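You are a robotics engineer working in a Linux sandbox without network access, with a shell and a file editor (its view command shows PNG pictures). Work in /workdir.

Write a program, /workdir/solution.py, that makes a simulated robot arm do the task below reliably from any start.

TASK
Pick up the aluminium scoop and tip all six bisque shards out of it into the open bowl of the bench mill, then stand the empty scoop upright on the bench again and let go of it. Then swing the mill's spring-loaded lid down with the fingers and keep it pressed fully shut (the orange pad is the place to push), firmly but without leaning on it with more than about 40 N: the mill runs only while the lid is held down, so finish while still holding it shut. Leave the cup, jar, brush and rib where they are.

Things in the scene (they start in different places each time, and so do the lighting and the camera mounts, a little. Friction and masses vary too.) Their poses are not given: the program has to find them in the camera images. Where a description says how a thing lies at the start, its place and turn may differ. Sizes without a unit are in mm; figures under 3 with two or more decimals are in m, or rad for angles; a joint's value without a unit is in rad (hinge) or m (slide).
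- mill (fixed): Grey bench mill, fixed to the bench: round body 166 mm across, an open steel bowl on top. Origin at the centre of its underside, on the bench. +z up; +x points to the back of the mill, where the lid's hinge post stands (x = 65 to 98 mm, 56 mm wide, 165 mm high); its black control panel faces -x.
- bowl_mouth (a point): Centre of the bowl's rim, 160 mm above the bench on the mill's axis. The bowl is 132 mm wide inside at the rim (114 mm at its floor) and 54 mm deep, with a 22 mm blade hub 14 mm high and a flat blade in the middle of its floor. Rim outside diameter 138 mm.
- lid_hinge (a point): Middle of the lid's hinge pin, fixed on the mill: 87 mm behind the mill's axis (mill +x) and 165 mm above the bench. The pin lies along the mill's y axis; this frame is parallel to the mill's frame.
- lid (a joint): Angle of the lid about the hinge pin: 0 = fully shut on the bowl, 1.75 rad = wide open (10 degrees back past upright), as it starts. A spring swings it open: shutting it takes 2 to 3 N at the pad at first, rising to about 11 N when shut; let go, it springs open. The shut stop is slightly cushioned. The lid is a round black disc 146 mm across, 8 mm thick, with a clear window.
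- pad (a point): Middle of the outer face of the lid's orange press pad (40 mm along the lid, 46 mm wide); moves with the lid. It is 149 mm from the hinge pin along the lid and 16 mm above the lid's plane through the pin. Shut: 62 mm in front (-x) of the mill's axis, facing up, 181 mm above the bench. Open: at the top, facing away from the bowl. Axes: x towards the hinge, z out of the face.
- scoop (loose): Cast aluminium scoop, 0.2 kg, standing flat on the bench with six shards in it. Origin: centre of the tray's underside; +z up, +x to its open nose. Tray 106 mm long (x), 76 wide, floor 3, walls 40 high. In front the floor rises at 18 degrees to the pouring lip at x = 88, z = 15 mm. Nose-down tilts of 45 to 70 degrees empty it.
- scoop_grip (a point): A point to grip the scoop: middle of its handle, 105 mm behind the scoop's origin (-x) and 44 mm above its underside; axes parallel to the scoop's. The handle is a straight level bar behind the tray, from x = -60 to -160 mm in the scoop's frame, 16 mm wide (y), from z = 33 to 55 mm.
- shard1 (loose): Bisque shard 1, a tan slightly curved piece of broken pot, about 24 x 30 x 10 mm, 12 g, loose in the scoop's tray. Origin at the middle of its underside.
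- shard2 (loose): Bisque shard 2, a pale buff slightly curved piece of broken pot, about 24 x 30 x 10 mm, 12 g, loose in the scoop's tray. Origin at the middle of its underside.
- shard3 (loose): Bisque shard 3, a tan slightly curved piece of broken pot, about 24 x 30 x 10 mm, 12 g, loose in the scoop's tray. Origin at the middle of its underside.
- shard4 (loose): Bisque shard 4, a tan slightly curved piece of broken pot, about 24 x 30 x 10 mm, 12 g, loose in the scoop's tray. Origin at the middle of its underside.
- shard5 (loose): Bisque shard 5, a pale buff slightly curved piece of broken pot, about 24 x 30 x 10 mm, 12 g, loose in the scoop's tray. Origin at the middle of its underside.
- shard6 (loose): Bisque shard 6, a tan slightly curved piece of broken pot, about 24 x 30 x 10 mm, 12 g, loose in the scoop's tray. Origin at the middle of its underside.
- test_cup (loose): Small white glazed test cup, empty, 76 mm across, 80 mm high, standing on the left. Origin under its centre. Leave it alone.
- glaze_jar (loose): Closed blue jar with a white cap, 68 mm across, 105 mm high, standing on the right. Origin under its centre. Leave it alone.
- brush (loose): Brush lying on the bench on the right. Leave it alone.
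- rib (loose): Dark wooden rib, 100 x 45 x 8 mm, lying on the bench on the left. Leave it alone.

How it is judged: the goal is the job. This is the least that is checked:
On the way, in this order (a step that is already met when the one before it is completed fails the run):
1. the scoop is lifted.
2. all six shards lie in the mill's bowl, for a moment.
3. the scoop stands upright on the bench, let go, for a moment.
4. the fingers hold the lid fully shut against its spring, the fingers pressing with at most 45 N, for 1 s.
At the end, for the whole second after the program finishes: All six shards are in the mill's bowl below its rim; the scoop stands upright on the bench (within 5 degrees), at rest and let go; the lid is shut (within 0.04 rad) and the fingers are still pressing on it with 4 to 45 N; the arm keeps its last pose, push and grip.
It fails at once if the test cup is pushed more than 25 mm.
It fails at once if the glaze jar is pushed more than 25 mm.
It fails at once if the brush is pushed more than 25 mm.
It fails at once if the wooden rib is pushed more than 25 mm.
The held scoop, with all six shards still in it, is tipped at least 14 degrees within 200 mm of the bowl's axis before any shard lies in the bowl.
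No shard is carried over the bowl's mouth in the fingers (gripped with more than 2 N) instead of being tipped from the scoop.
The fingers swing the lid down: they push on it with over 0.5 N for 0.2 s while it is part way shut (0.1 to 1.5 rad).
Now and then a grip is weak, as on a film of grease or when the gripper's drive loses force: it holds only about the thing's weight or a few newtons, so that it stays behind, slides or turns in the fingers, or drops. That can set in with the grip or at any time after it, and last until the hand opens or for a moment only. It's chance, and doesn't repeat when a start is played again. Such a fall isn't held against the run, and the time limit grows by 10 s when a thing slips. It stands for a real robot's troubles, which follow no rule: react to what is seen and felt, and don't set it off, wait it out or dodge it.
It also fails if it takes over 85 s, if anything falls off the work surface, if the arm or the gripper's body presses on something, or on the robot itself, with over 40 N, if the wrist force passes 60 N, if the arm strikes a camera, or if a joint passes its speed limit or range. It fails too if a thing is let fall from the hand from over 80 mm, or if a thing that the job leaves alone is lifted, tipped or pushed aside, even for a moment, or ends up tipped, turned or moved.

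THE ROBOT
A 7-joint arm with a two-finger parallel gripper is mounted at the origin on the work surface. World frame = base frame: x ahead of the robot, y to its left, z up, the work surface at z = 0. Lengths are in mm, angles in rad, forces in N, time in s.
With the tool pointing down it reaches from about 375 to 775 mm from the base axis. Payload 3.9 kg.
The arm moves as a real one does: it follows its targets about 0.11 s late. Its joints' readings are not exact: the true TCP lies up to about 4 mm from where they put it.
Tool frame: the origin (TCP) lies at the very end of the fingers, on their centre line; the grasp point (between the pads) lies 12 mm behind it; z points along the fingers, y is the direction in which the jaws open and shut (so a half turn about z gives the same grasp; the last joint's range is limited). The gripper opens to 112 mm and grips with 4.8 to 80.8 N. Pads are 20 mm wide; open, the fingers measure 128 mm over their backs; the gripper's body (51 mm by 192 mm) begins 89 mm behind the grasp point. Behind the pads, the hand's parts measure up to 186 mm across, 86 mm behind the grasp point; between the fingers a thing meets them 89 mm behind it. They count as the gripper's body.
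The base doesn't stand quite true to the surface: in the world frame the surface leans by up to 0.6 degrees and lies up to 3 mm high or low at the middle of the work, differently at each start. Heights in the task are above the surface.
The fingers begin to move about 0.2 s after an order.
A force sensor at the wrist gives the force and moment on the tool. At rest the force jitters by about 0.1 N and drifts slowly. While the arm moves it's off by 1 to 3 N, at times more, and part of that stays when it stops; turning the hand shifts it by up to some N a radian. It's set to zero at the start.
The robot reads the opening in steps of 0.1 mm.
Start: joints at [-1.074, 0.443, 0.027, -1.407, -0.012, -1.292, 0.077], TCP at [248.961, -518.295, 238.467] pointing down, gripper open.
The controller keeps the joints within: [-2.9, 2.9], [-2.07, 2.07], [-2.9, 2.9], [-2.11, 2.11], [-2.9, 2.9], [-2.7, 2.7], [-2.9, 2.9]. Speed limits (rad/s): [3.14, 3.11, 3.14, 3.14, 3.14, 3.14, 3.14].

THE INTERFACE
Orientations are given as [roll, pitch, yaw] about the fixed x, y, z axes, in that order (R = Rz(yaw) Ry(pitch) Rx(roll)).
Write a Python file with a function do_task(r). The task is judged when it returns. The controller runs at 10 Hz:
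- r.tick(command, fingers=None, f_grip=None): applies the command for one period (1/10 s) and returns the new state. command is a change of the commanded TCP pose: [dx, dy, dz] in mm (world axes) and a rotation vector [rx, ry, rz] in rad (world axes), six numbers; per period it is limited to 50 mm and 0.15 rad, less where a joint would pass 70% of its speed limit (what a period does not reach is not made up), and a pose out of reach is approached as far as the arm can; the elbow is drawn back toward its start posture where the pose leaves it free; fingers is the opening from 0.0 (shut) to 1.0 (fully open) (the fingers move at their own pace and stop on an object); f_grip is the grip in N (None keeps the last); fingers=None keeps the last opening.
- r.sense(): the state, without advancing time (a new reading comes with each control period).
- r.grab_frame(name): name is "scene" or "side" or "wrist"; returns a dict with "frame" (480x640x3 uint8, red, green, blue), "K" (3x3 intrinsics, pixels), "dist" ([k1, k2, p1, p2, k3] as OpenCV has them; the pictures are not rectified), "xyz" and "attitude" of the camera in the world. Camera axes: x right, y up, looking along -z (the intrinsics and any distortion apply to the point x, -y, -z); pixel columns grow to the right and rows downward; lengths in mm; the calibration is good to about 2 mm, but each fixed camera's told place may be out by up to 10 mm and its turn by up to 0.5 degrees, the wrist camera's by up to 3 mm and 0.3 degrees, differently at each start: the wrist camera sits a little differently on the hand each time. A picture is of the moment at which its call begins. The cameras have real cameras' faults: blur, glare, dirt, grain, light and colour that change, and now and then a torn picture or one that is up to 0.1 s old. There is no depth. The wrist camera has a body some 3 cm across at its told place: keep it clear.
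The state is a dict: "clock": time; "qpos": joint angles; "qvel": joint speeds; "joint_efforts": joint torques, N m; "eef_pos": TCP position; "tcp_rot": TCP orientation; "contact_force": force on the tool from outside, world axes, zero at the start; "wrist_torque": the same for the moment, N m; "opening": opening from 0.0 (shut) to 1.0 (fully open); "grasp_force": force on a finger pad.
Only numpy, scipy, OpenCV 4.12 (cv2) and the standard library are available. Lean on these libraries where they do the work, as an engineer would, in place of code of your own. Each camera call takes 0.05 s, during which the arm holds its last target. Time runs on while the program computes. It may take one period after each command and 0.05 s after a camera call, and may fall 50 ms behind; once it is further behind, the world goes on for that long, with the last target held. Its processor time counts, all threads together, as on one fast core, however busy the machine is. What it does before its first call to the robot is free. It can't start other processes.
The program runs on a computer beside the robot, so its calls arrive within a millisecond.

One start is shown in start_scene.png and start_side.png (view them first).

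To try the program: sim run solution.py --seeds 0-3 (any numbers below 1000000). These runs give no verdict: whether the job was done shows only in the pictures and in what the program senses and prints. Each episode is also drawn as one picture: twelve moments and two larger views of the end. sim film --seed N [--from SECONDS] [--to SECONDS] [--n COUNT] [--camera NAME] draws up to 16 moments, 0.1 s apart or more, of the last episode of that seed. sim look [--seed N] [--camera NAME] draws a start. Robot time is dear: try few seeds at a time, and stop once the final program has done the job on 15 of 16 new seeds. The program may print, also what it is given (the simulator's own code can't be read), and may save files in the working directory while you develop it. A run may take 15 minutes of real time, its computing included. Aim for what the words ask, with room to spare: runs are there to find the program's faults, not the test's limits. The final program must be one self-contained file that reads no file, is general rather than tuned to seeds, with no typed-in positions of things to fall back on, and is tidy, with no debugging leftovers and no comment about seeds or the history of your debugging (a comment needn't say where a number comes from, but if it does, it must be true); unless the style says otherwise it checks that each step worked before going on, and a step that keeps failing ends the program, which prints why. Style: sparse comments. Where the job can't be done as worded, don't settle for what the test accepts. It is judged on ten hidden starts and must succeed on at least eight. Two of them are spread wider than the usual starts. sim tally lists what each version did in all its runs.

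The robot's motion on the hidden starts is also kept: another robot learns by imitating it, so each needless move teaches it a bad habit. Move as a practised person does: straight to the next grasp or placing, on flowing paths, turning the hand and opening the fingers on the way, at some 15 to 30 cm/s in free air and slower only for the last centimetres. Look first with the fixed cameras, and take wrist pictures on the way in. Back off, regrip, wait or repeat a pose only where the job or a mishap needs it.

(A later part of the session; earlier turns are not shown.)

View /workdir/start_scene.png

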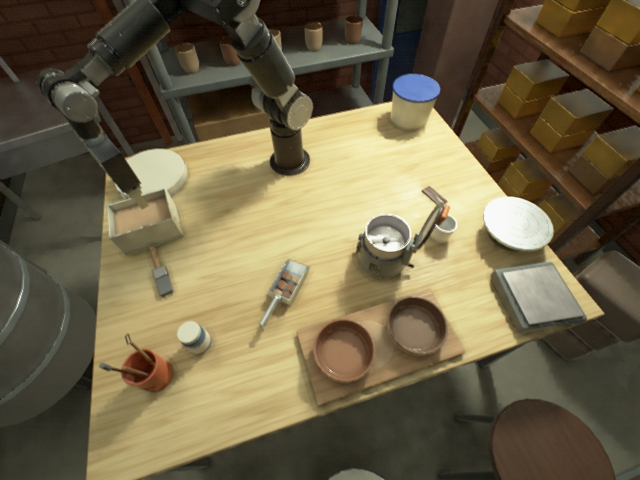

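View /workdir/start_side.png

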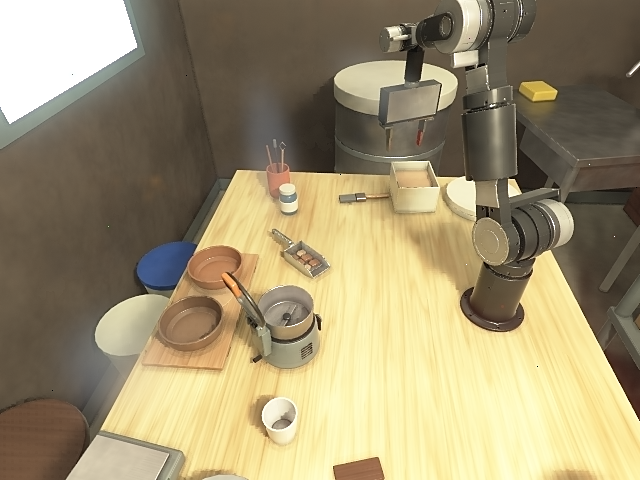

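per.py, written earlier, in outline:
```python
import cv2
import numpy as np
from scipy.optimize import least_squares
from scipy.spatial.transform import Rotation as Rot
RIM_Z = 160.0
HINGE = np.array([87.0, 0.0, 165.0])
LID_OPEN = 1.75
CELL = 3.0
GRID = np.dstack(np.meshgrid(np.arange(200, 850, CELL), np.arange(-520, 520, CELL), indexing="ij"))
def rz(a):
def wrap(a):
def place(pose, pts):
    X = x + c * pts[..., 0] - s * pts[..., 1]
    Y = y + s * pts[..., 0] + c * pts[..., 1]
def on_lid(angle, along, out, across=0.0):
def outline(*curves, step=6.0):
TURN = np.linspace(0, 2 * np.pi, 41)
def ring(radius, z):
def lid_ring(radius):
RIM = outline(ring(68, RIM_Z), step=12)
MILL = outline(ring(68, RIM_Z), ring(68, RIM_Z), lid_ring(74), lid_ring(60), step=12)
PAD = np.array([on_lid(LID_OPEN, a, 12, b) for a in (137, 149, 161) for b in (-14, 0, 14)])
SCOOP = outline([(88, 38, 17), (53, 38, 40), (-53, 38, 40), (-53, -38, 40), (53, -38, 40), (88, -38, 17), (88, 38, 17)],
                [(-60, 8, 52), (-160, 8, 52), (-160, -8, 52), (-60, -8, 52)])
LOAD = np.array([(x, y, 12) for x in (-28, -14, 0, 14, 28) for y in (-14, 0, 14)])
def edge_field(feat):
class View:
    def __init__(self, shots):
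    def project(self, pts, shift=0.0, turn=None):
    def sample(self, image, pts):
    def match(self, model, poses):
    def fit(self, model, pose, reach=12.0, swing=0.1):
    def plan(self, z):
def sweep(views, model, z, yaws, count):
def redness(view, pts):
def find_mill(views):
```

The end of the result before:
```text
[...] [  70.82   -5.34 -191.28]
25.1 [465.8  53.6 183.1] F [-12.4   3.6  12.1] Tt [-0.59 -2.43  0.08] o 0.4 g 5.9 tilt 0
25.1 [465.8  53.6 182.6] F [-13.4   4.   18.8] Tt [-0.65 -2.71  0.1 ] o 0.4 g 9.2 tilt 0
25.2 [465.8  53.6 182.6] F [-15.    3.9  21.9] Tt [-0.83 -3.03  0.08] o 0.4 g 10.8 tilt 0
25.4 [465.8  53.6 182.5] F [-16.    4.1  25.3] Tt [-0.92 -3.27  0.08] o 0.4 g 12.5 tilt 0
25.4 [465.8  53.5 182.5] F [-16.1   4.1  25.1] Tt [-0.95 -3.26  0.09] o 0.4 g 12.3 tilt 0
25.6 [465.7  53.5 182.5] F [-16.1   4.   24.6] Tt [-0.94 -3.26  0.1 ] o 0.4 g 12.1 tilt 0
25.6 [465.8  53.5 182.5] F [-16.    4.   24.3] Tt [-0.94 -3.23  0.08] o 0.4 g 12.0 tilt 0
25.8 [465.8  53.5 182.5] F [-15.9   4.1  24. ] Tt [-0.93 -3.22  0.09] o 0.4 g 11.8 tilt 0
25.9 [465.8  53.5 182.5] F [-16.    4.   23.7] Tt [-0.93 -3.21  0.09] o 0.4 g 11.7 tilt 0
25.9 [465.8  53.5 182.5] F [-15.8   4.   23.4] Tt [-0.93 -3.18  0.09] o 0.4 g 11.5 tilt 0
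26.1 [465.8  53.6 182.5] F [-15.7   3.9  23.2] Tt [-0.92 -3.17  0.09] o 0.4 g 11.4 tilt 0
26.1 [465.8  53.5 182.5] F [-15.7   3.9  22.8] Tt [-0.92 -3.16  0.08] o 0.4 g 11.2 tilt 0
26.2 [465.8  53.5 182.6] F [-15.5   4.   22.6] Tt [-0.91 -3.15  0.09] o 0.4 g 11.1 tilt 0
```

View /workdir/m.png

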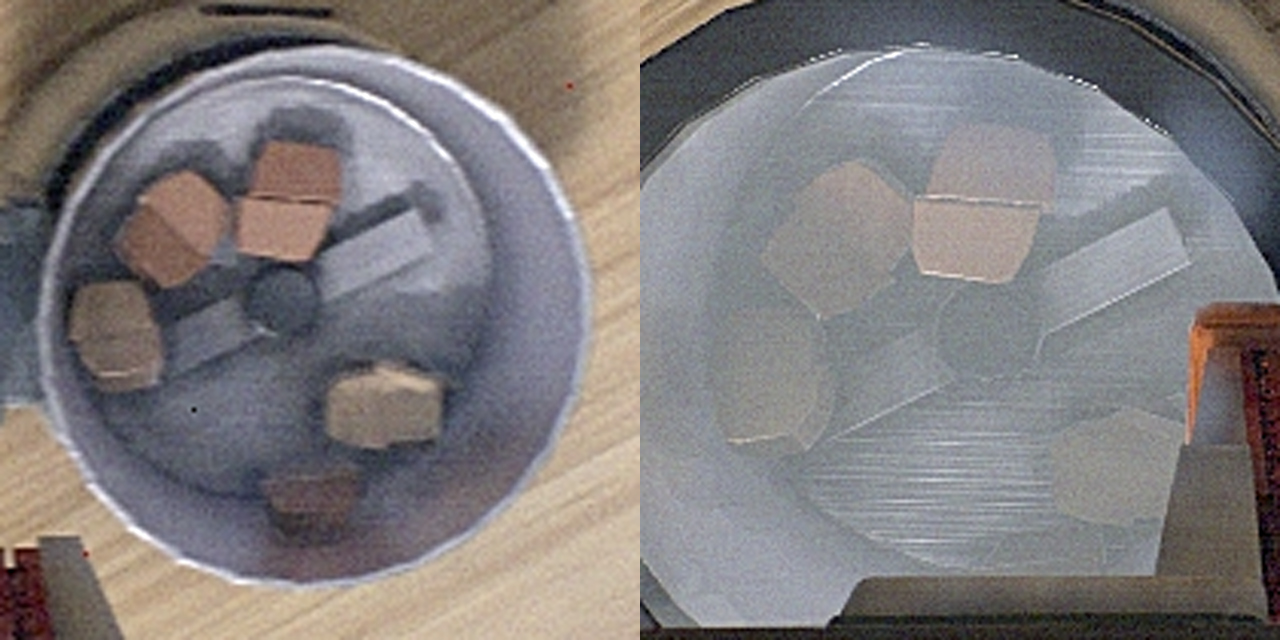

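```bash
cd /workdir; sim film --seed 6 --from 8.6 --to 10.1 --n 16 --camera side; sim film --seed 6 --from 17.3 --to 19.1 --n 4 --camera wrist
```

```text
picture: /workdir/pics/part_0_6.png
picture: /workdir/pics/part_1_6.png
```

View /workdir/pics/part_0_6.png

View /workdir/pics/part_1_6.png

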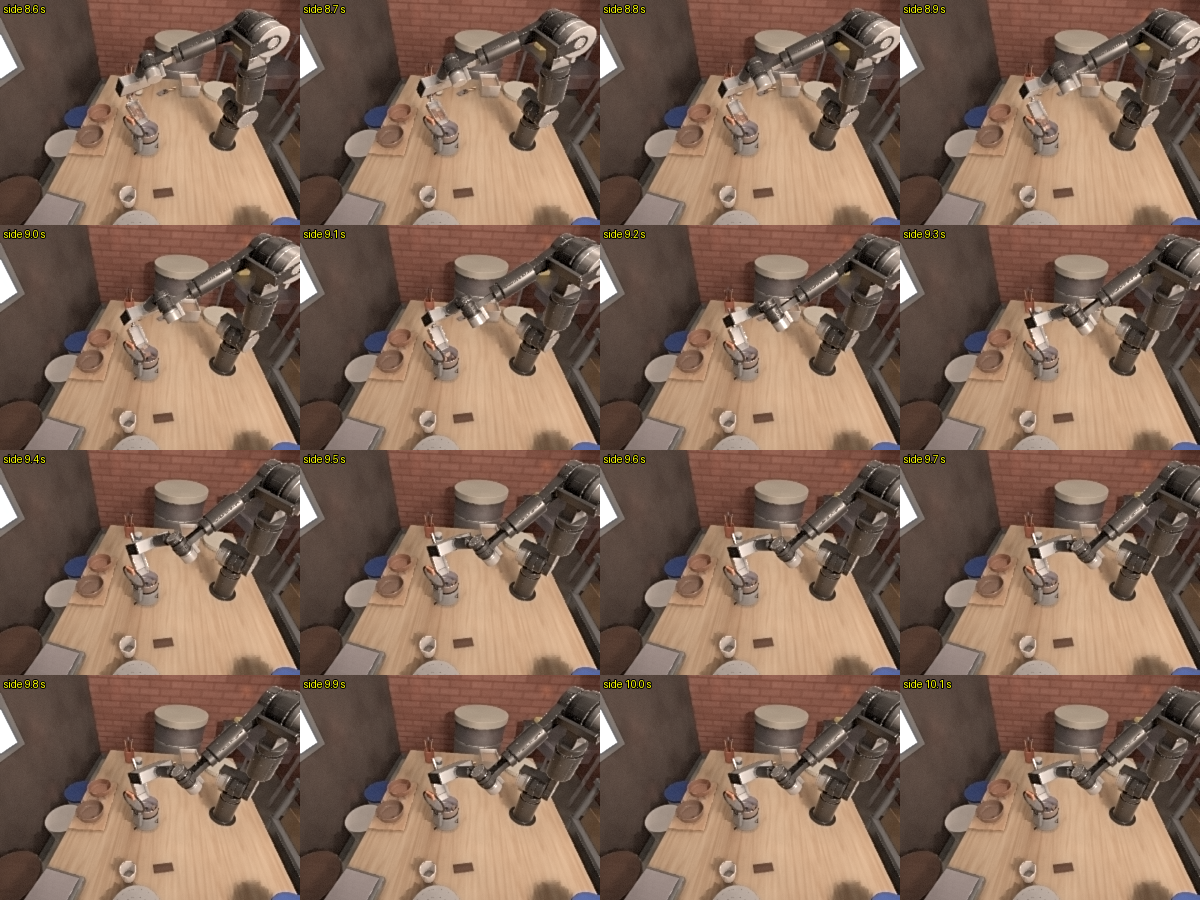

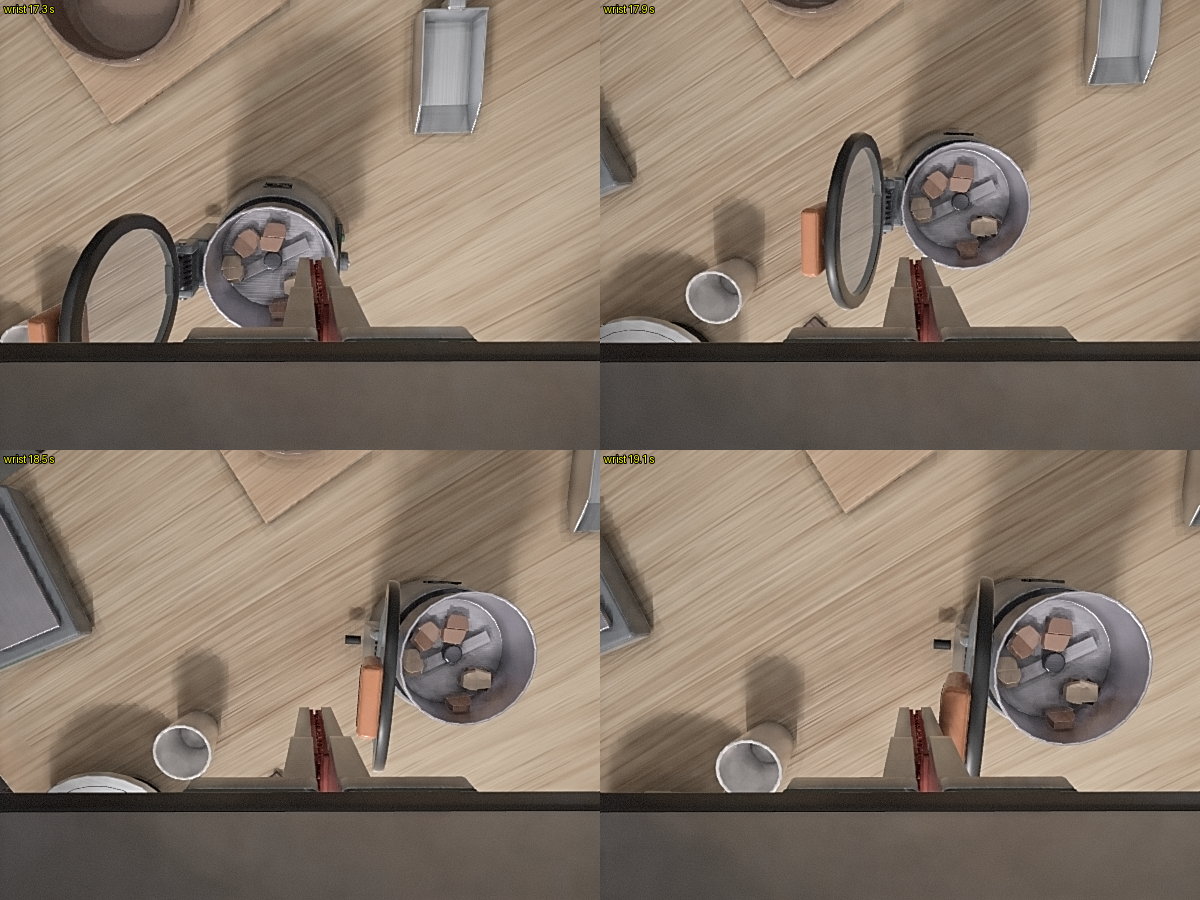

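```bash
cd /workdir; sim film --seed 6 --from 16.5 --to 16.5 --n 1 --camera scene;  python3 - <<'E'
import pickle,cv2,numpy as np
L,F=pickle.load(open('logs/s6.pkl','rb'))
z=lambda f,u,v,w:cv2.resize(F[f]['frame'][v-w:v+w,u-w:u+w,::-1],(600,600),interpolation=2)
cv2.imwrite('m.png',np.vstack([np.hstack([z(9,360,230,70),z(10,315,300,70),z(14,280,300,80)]),np.hstack([z(6,290,300,60),z(8,325,320,60),z(15,405,215,55)])]))
E
```

View /workdir/m.png

```text
picture: /workdir/pics/part_2_6.png
```

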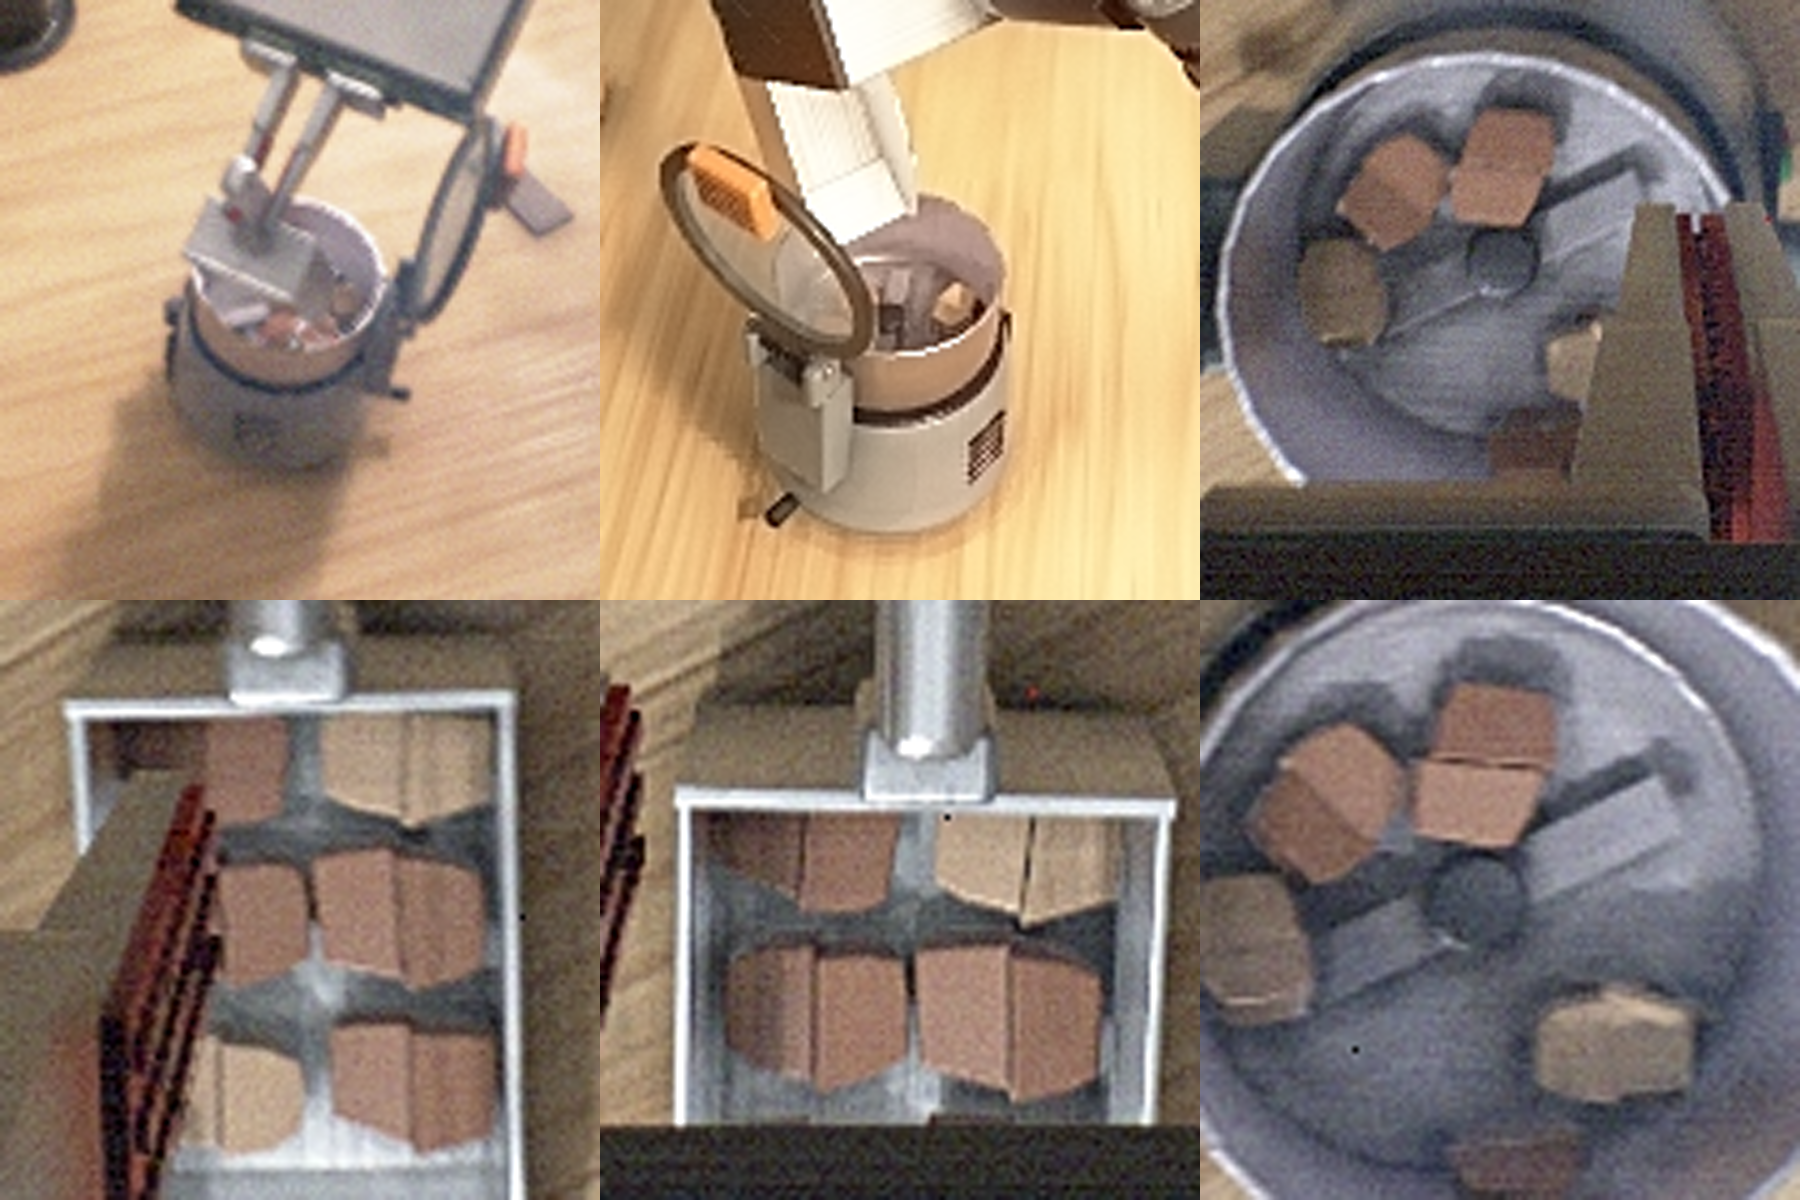

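```bash
cd /workdir; sim film --seed 6 --from 15.0 --to 15.0 --n 1 --camera side; sim film --seed 6 --from 19.5 --to 20.5 --n 4 --camera wrist; python3 - <<'E'
import pickle,cv2,numpy as np
L,F=pickle.load(open('logs/s6.pkl','rb'))
z=lambda f:cv2.resize(F[f]['frame'][100:,100:560,::-1],None,fx=2,fy=2,interpolation=2)
cv2.imwrite('m.png',np.vstack([np.hstack([z(0),z(9)]),np.hstack([z(3),z(10)])]))
E
```

View /workdir/m.png

View /workdir/pics/part_4_6.png

```text
picture: /workdir/pics/part_3_6.png
picture: /workdir/pics/part_4_6.png
```

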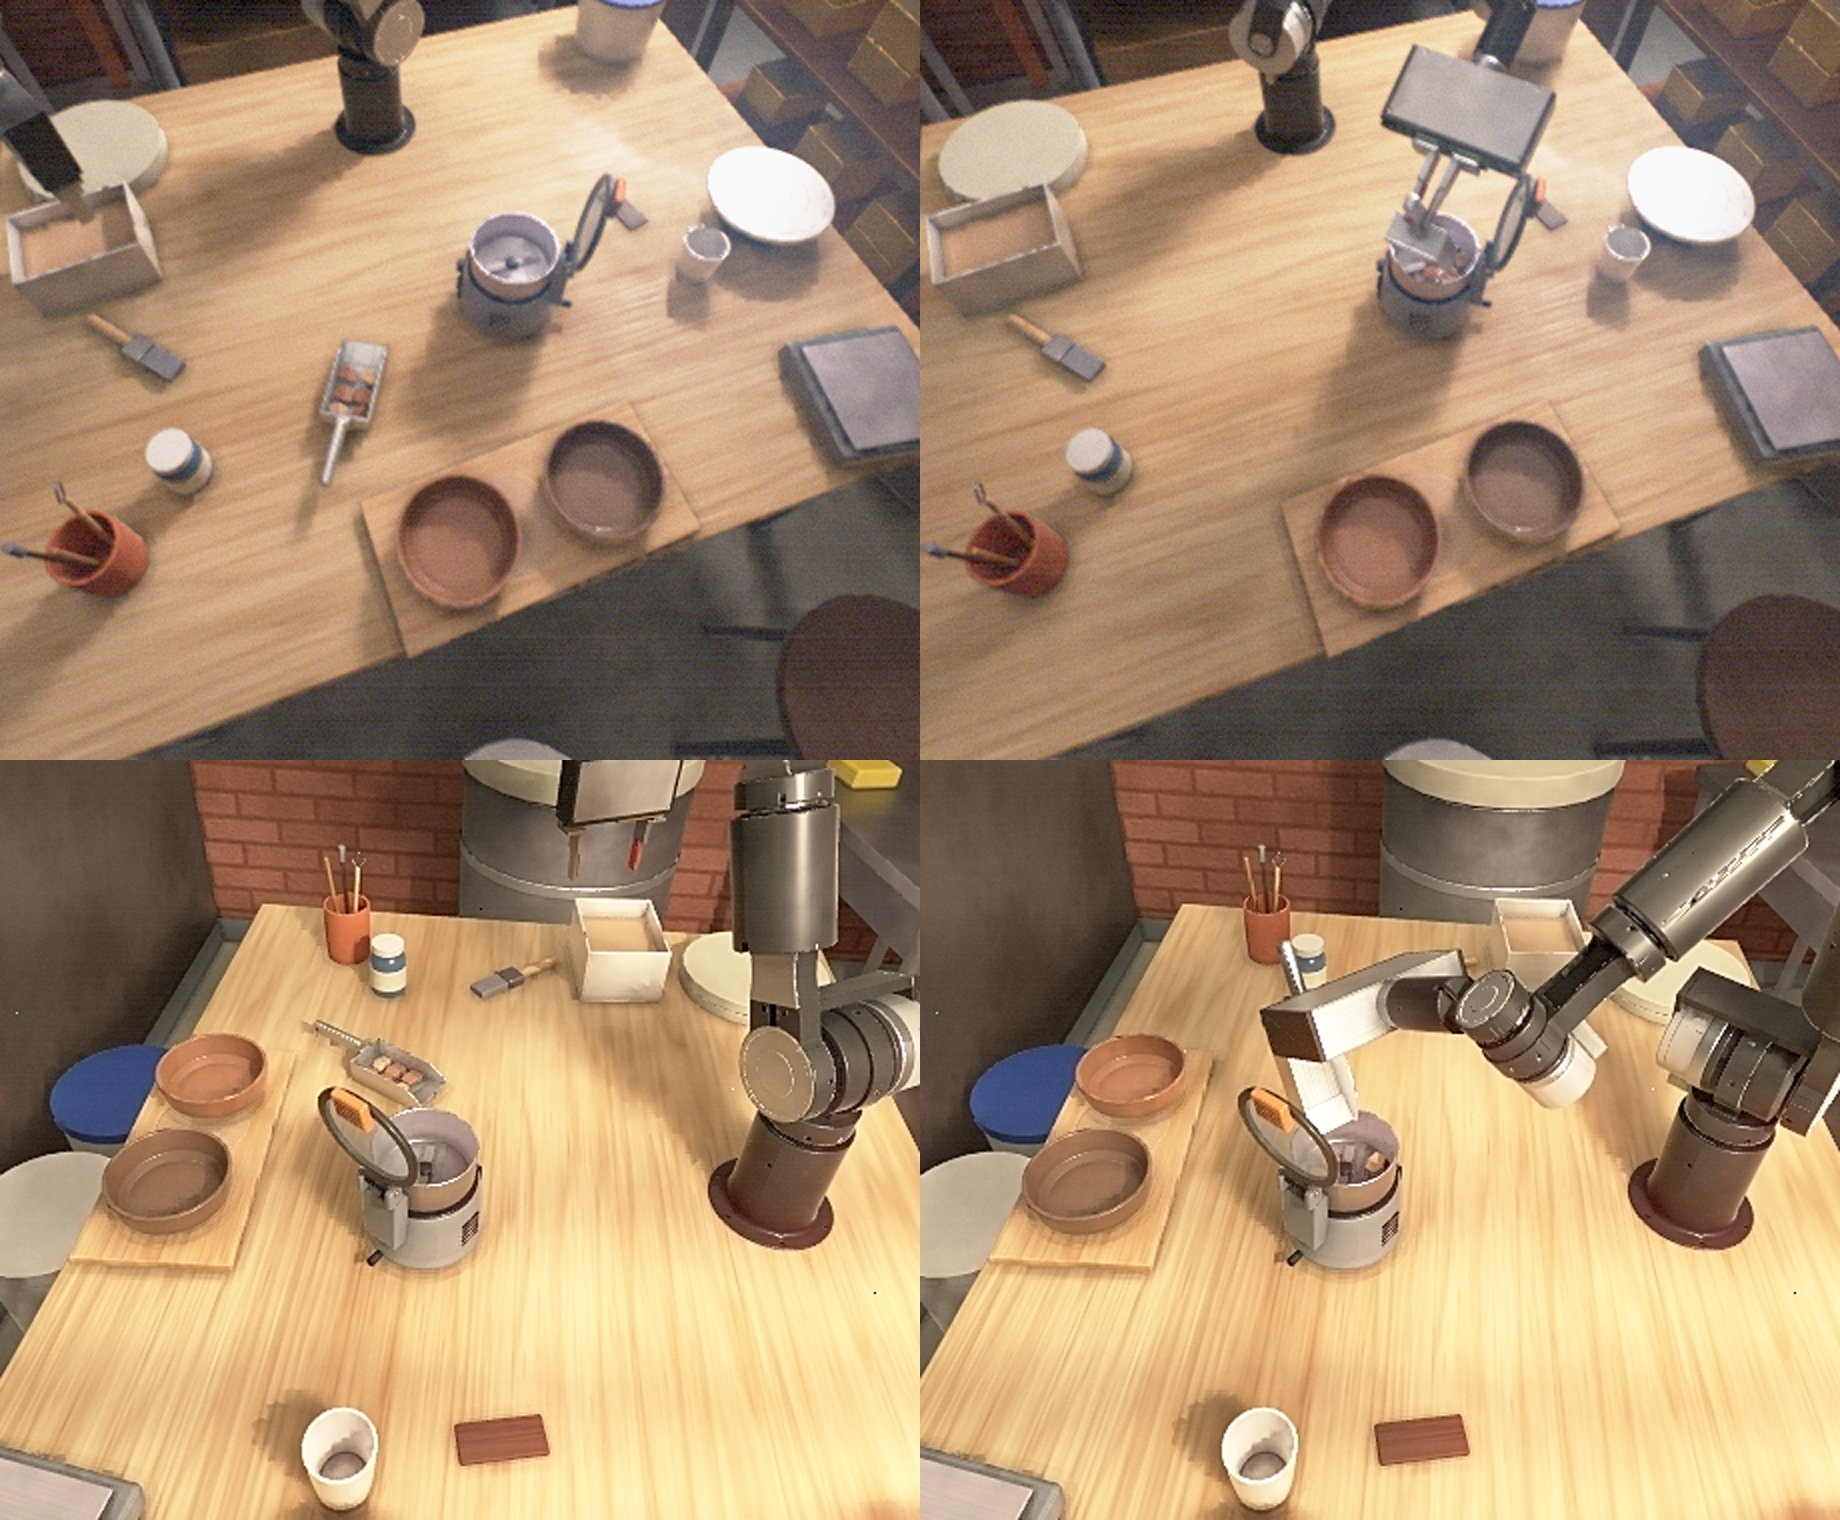

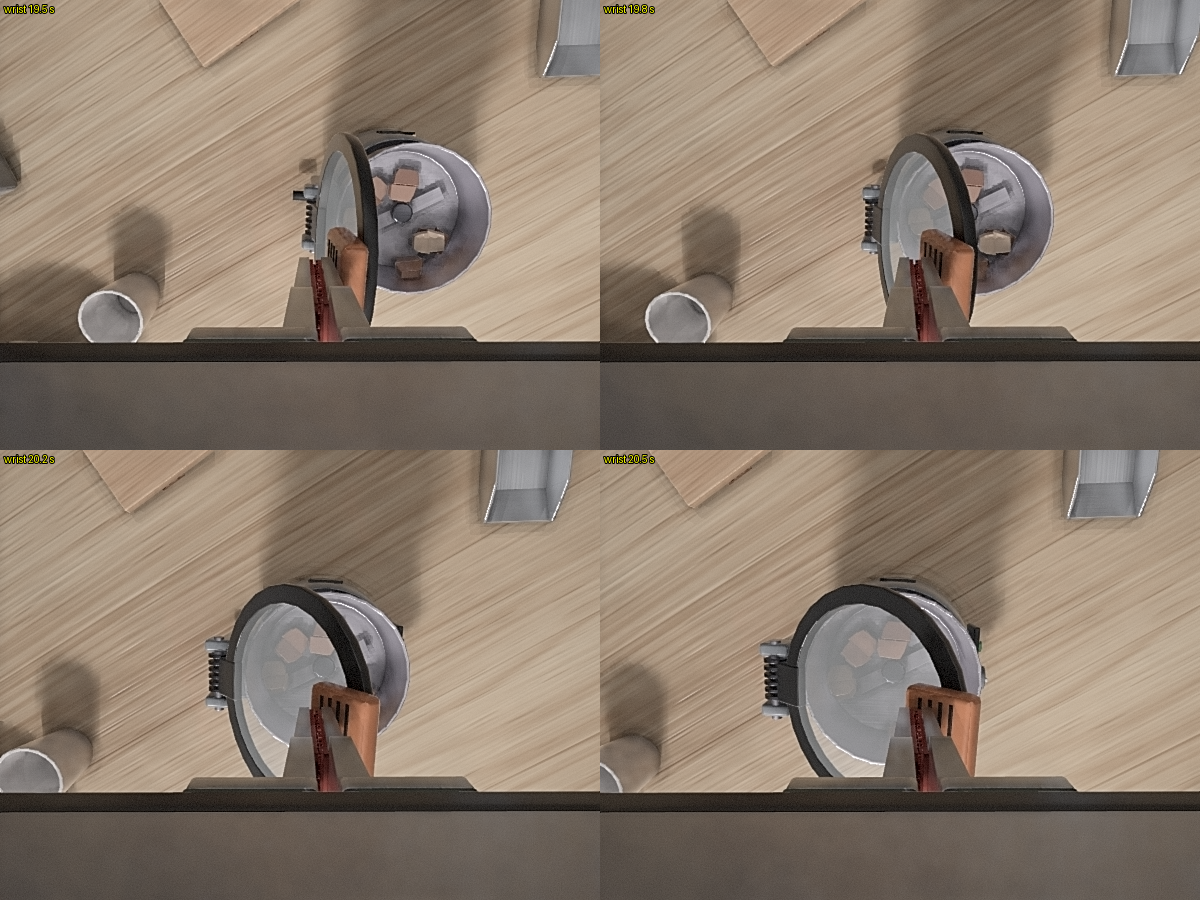

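```bash
cd /workdir; cat > ik.py <<'E'
import numpy as np
from scipy.spatial.transform import Rotation as Ro
SG=(1,1,1,-1,1,-1,1)
Q0=np.array([-1.074,0.443,0.027,-1.407,-0.012,-1.292,0.077]);LIM=np.array([2.9,2.07,2.9,2.11,2.9,2.7,2.9])
OFF=[(0,76.4,276.63),(0,0,465.62),(0,-68.71,0),(0,0,386.9),(0,-46.3,0),(0,0,351.41),(0,0,0)]
def r1(ax,a):
    c,s=np.cos(a),np.sin(a)
    return np.array([[c,-s,0],[s,c,0],[0,0,1]]) if ax=='z' else np.array([[c,0,s],[0,1,0],[-s,0,c]])
def fk(q):
    R=np.eye(3);p=np.zeros(3);ax=[];o=[]
    for i,a in enumerate('zyzyzyz'):
        ax.append(SG[i]*R[:,2 if a=='z' else 1]);o.append(p.copy())
        R=R@r1(a,SG[i]*q[i]);p=p+R@OFF[i]
    ax=np.array(ax)
    return p,R@r1('z',np.pi),np.vstack([np.cross(ax,p-np.array(o)).T/500,ax.T])
def solve(q,p,R,n=3,k=0.03):
    for _ in range(n):
        P,M,J=fk(q);e=np.r_[(p-P)/500,Ro.from_matrix(R@M.T).as_rotvec()]
        Ji=J.T@np.linalg.inv(J@J.T+1e-4*np.eye(6))
        d=Ji@e+(np.eye(7)-Ji@J)@(k*(Q0-q)*[0,0,1,0,0,0,0]); q=q+d*min(1,.3/np.abs(d).max())
    return q,np.linalg.norm(fk(q)[0]-p)
if __name__=='__main__':
  np.set_printoptions(suppress=True,precision=2,linewidth=200)
  import pickle
  L,F=pickle.load(open('logs/s6.pkl','rb'))
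  q=Q0.copy()
  for i,s in enumerate(L[:110]):
    q,e=solve(q,s['eef_pos'],Ro.from_euler('xyz',s['tcp_rot']).as_matrix())
    if i%22==0: print(q,s['qpos'])
  for m in [(430,280),(400,100),(470,-128),(450,-310),(600,90),(590,-270),(550,280),(630,-320),(620,330)]:
    az=np.arctan2(m[1],m[0]);print(m,round(np.hypot(*m)),round(np.degrees(az)))
    for rel in (-45,-60,-75,-90,-105):
        al=az+np.radians(rel);q=Q0.copy();q[0]=az;QQ=[];E=[];D=[]
        for deg in np.r_[[8]*10,np.arange(8,64,3)]:
            S=Ro.from_euler('xyz',[0,np.radians(deg),al+np.pi])
            p=np.array([m[0]+20*np.cos(al),m[1]+20*np.sin(al),195-deg/2])+S.apply([-178,0,13])
            R=(S*Ro.from_euler('xyz',[np.pi,0,np.pi])).as_matrix()
            q,e=solve(q,p,R);QQ.append(q);E.append(e);D.append(np.linalg.norm(p-351.4*R[:,2]-[0,0,276.6]))
        QQ=np.array(QQ[9:]);print('  ',rel,QQ[0],QQ[-1],'margin %.2f err %.1f'%((LIM-np.abs(QQ)).min(),max(E[9:])),round(max(D)),round(min(D)))
E
python3 ik.py; python3 - <<'E'
from per import *
import pickle
L,F=pickle.load(open('logs/s6.pkl','rb'))
a,b=View(F[0:3]),View(F[3:6])
for ua,ub in [((100+100/2,100+545/2),(100+345/2,100+(905-760)/2)),((100+10/2,100+550/2),(100+342/2,100+(850-760)/2))]:
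    print(least_squares(lambda p:np.r_[a.project(p)-ua,b.project(p)-ub],[600,-500,100.]).x)
E
```

```text
[-1.07  0.44  0.03 -1.41 -0.01 -1.29  0.08] [-1.07  0.44  0.03 -1.41 -0.01 -1.29  0.08]
[-0.42  0.69  0.22 -1.12 -0.15 -1.34  0.29] [-0.44  0.69  0.25 -1.13 -0.17 -1.34  0.3 ]
[-0.34  0.86  0.09 -1.24 -0.08 -1.04  0.26] [-0.37  0.86  0.14 -1.25 -0.12 -1.04  0.29]
[ 0.05  0.52 -0.04 -1.32 -0.05 -1.23  0.87] [ 0.01  0.51  0.03 -1.34 -0.08 -1.23  0.89]
[ 0.79  0.29 -0.17 -2.01 -1.19 -1.12  2.18] [ 0.93  0.33 -0.35 -1.98 -1.14 -1.07  2.16]
(430, 280) 513 33
   -45 [ 0.52  0.58 -0.08 -1.25 -0.05 -1.21  0.68] [ 1.32  0.27 -0.39 -2.11 -1.4  -0.87  2.21] margin -0.00 err 0.0 693 446
   -60 [ 0.51  0.54 -0.13 -1.33 -0.04 -1.19  0.88] [ 1.27  0.35 -0.29 -1.98 -1.18 -1.11  2.2 ] margin 0.13 err 0.0 670 495
   -75 [ 0.52  0.48 -0.19 -1.42 -0.04 -1.18  1.1 ] [ 1.2   0.44 -0.22 -1.83 -1.01 -1.34  2.23] margin 0.28 err 0.0 643 547
   -90 [ 0.54  0.43 -0.24 -1.52 -0.04 -1.17  1.33] [ 1.13  0.53 -0.16 -1.67 -0.88 -1.55  2.27] margin 0.44 err 0.0 612 595
   -105 [ 0.59  0.36 -0.29 -1.62 -0.04 -1.17  1.58] [ 1.05  0.61 -0.12 -1.5  -0.76 -1.75  2.34] margin 0.49 err 0.0 644 580
(400, 100) 412 14
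   -45 [ 0.21  0.38 -0.12 -1.56 -0.04 -1.09  0.66] [ 0.8   0.01 -0.01 -2.38 -1.38 -1.06  2.27] margin -0.27 err 0.0 605 370
   -60 [ 0.2   0.34 -0.17 -1.62 -0.05 -1.09  0.86] [ 0.83  0.12 -0.   -2.25 -1.18 -1.27  2.32] margin -0.14 err 0.0 584 417
   -75 [ 0.2   0.29 -0.22 -1.7  -0.06 -1.09  1.08] [ 0.82  0.23  0.01 -2.1  -1.01 -1.45  2.37] margin 0.01 err 0.0 559 466
   -90 [ 0.22  0.23 -0.27 -1.78 -0.08 -1.1   1.32] [ 0.77  0.32  0.02 -1.96 -0.87 -1.61  2.43] margin 0.15 err 0.0 530 510
   -105 [ 0.26  0.16 -0.31 -1.87 -0.1  -1.12  1.59] [ 0.7   0.41  0.02 -1.81 -0.73 -1.76  2.51] margin 0.22 err 0.0 557 500
(470, -128) 487 -15
   -45 [-0.32  0.53 -0.09 -1.34 -0.04 -1.17  0.67] [ 0.43  0.19 -0.29 -2.19 -1.41 -0.93  2.23] margin -0.08 err 0.0 670 426
   -60 [-0.33  0.49 -0.14 -1.41 -0.04 -1.16  0.88] [ 0.41  0.29 -0.22 -2.05 -1.19 -1.15  2.24] margin 0.06 err 0.0 648 474
   -75 [-0.32  0.44 -0.2  -1.5  -0.04 -1.15  1.09] [ 0.35  0.38 -0.17 -1.9  -1.02 -1.36  2.27] margin 0.21 err 0.0 621 526
   -90 [-0.3   0.38 -0.25 -1.59 -0.05 -1.15  1.33] [ 0.28  0.47 -0.12 -1.74 -0.88 -1.56  2.31] margin 0.36 err 0.0 590 573
   -105 [-0.25  0.31 -0.3  -1.69 -0.05 -1.15  1.58] [ 0.21  0.56 -0.09 -1.59 -0.76 -1.75  2.38] margin 0.42 err 0.0 622 558
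(450, -310) 546 -35
   -45 [-0.67  0.65 -0.06 -1.12 -0.05 -1.26  0.68] [ 0.2   0.37 -0.52 -2.02 -1.35 -0.79  2.17] margin 0.09 err 0.0 723 473
   -60 [-0.68  0.6  -0.12 -1.21 -0.04 -1.24  0.89] [ 0.11  0.43 -0.37 -1.89 -1.14 -1.06  2.15] margin 0.22 err 0.0 700 523
   -75 [-0.67  0.55 -0.18 -1.31 -0.04 -1.22  1.11] [ 0.03  0.51 -0.27 -1.73 -0.99 -1.31  2.17] margin 0.38 err 0.0 672 575
   -90 [-0.64  0.49 -0.23 -1.42 -0.03 -1.21  1.34] [-0.06  0.6  -0.2  -1.56 -0.87 -1.54  2.21] margin 0.55 err 0.0 640 624
   -105 [-0.6   0.43 -0.28 -1.53 -0.03 -1.2   1.59] [-0.14  0.68 -0.15 -1.39 -0.76 -1.76  2.28] margin 0.58 err 0.0 674 607
(600, 90) 607 9
   -45 [ 0.07  0.79 -0.03 -0.86 -0.07 -1.38  0.7 ] [ 1.    0.56 -0.7  -1.84 -1.19 -0.63  2.05] margin 0.27 err 0.0 777 524
   -60 [ 0.06  0.74 -0.09 -0.98 -0.05 -1.34  0.91] [ 0.86  0.57 -0.47 -1.71 -1.06 -0.98  2.04] margin 0.40 err 0.0 753 574
   -75 [ 0.07  0.67 -0.15 -1.1  -0.04 -1.31  1.12] [ 0.76  0.64 -0.34 -1.54 -0.94 -1.27  2.06] margin 0.57 err 0.0 725 627
   -90 [ 0.09  0.61 -0.2  -1.23 -0.02 -1.29  1.35] [ 0.67  0.72 -0.25 -1.36 -0.84 -1.54  2.11] margin 0.75 err 0.0 692 677
   -105 [ 0.13  0.54 -0.26 -1.35 -0.01 -1.27  1.6 ] [ 0.58  0.82 -0.19 -1.16 -0.76 -1.79  2.17] margin 0.73 err 0.0 729 658
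(590, -270) 649 -25
   -45 [-0.52  0.92  0.   -0.61 -0.09 -1.5   0.7 ] [ 0.39  0.67 -0.76 -1.72 -1.04 -0.56  1.93] margin 0.39 err 0.0 816 561
   -60 [-0.53  0.85 -0.06 -0.77 -0.07 -1.44  0.92] [ 0.25  0.66 -0.51 -1.58 -0.98 -0.95  1.96] margin 0.53 err 0.0 792 611
   -75 [-0.52  0.77 -0.12 -0.92 -0.04 -1.39  1.14] [ 0.15  0.72 -0.37 -1.4  -0.9  -1.26  1.99] margin 0.71 err 0.0 762 665
   -90 [-0.5   0.69 -0.18 -1.07 -0.02 -1.35  1.36] [ 0.06  0.81 -0.28 -1.2  -0.82 -1.55  2.03] margin 0.87 err 0.0 730 715
   -105 [-0.46  0.62 -0.24 -1.21 -0.   -1.33  1.61] [-0.02  0.92 -0.2  -0.97 -0.77 -1.83  2.08] margin 0.82 err 0.0 767 695
(550, 280) 617 27
   -45 [ 0.39  0.82 -0.02 -0.8  -0.07 -1.41  0.7 ] [ 1.32  0.59 -0.72 -1.81 -1.16 -0.6   2.02] margin 0.30 err 0.0 787 533
   -60 [ 0.38  0.76 -0.08 -0.93 -0.05 -1.37  0.91] [ 1.17  0.59 -0.48 -1.68 -1.04 -0.97  2.02] margin 0.43 err 0.0 763 583
   -75 [ 0.39  0.7  -0.14 -1.06 -0.04 -1.33  1.13] [ 1.08  0.66 -0.35 -1.51 -0.93 -1.27  2.05] margin 0.60 err 0.0 734 637
   -90 [ 0.41  0.63 -0.2  -1.19 -0.02 -1.3   1.35] [ 0.99  0.74 -0.26 -1.32 -0.84 -1.54  2.09] margin 0.79 err 0.0 701 687
   -105 [ 0.45  0.56 -0.25 -1.31 -0.01 -1.28  1.6 ] [ 0.9   0.84 -0.19 -1.11 -0.76 -1.8   2.15] margin 0.75 err 0.0 738 668
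(630, -320) 707 -27
   -45 [-0.79  1.14  1.65 -0.31 -1.61 -1.9   0.77] [-0.67  0.49  0.66 -1.78 -1.59 -1.17  2.03] margin 0.33 err 10.9 869 613
   -60 [-0.58  1.07  0.01 -0.31 -0.12 -1.68  0.92] [ 0.16  0.78 -0.54 -1.39 -0.88 -0.94  1.84] margin 0.72 err 0.0 845 663
   -75 [-0.59  0.93 -0.07 -0.6  -0.07 -1.55  1.15] [ 0.06  0.84 -0.39 -1.19 -0.84 -1.28  1.88] margin 0.92 err 0.0 815 717
   -90 [-0.57  0.83 -0.14 -0.81 -0.03 -1.47  1.38] [-0.03  0.95 -0.29 -0.94 -0.8  -1.6   1.92] margin 0.98 err 0.0 781 768
   -105 [-0.53  0.75 -0.2  -0.99 -0.   -1.43  1.62] [-0.12  1.09 -0.21 -0.62 -0.79 -1.93  1.93] margin 0.77 err 0.0 820 747
(620, 330) 702 28
   -45 [ 0.17  1.12  1.53 -0.33 -1.48 -1.88  0.79] [ 1.05  1.76  0.44  1.38 -1.29 -1.53  0.26] margin 0.31 err 1.7 865 609
   -60 [ 0.38  1.05  0.   -0.36 -0.11 -1.65  0.92] [ 1.12  0.77 -0.54 -1.4  -0.88 -0.94  1.85] margin 0.71 err 0.0 841 659
   -75 [ 0.38  0.92 -0.08 -0.63 -0.07 -1.53  1.15] [ 1.02  0.84 -0.39 -1.21 -0.84 -1.28  1.89] margin 0.90 err 0.0 811 713
   -90 [ 0.39  0.82 -0.14 -0.84 -0.03 -1.46  1.38] [ 0.93  0.94 -0.29 -0.96 -0.8  -1.6   1.93] margin 0.97 err 0.0 777 764
   -105 [ 0.43  0.74 -0.21 -1.   -0.   -1.42  1.62] [ 0.84  1.08 -0.21 -0.65 -0.79 -1.92  1.95] margin 0.78 err 0.0 817 743
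[ 728.47145516 -550.15868688  113.46861585]
[ 735.60723302 -610.67068671  200.76770587]
```

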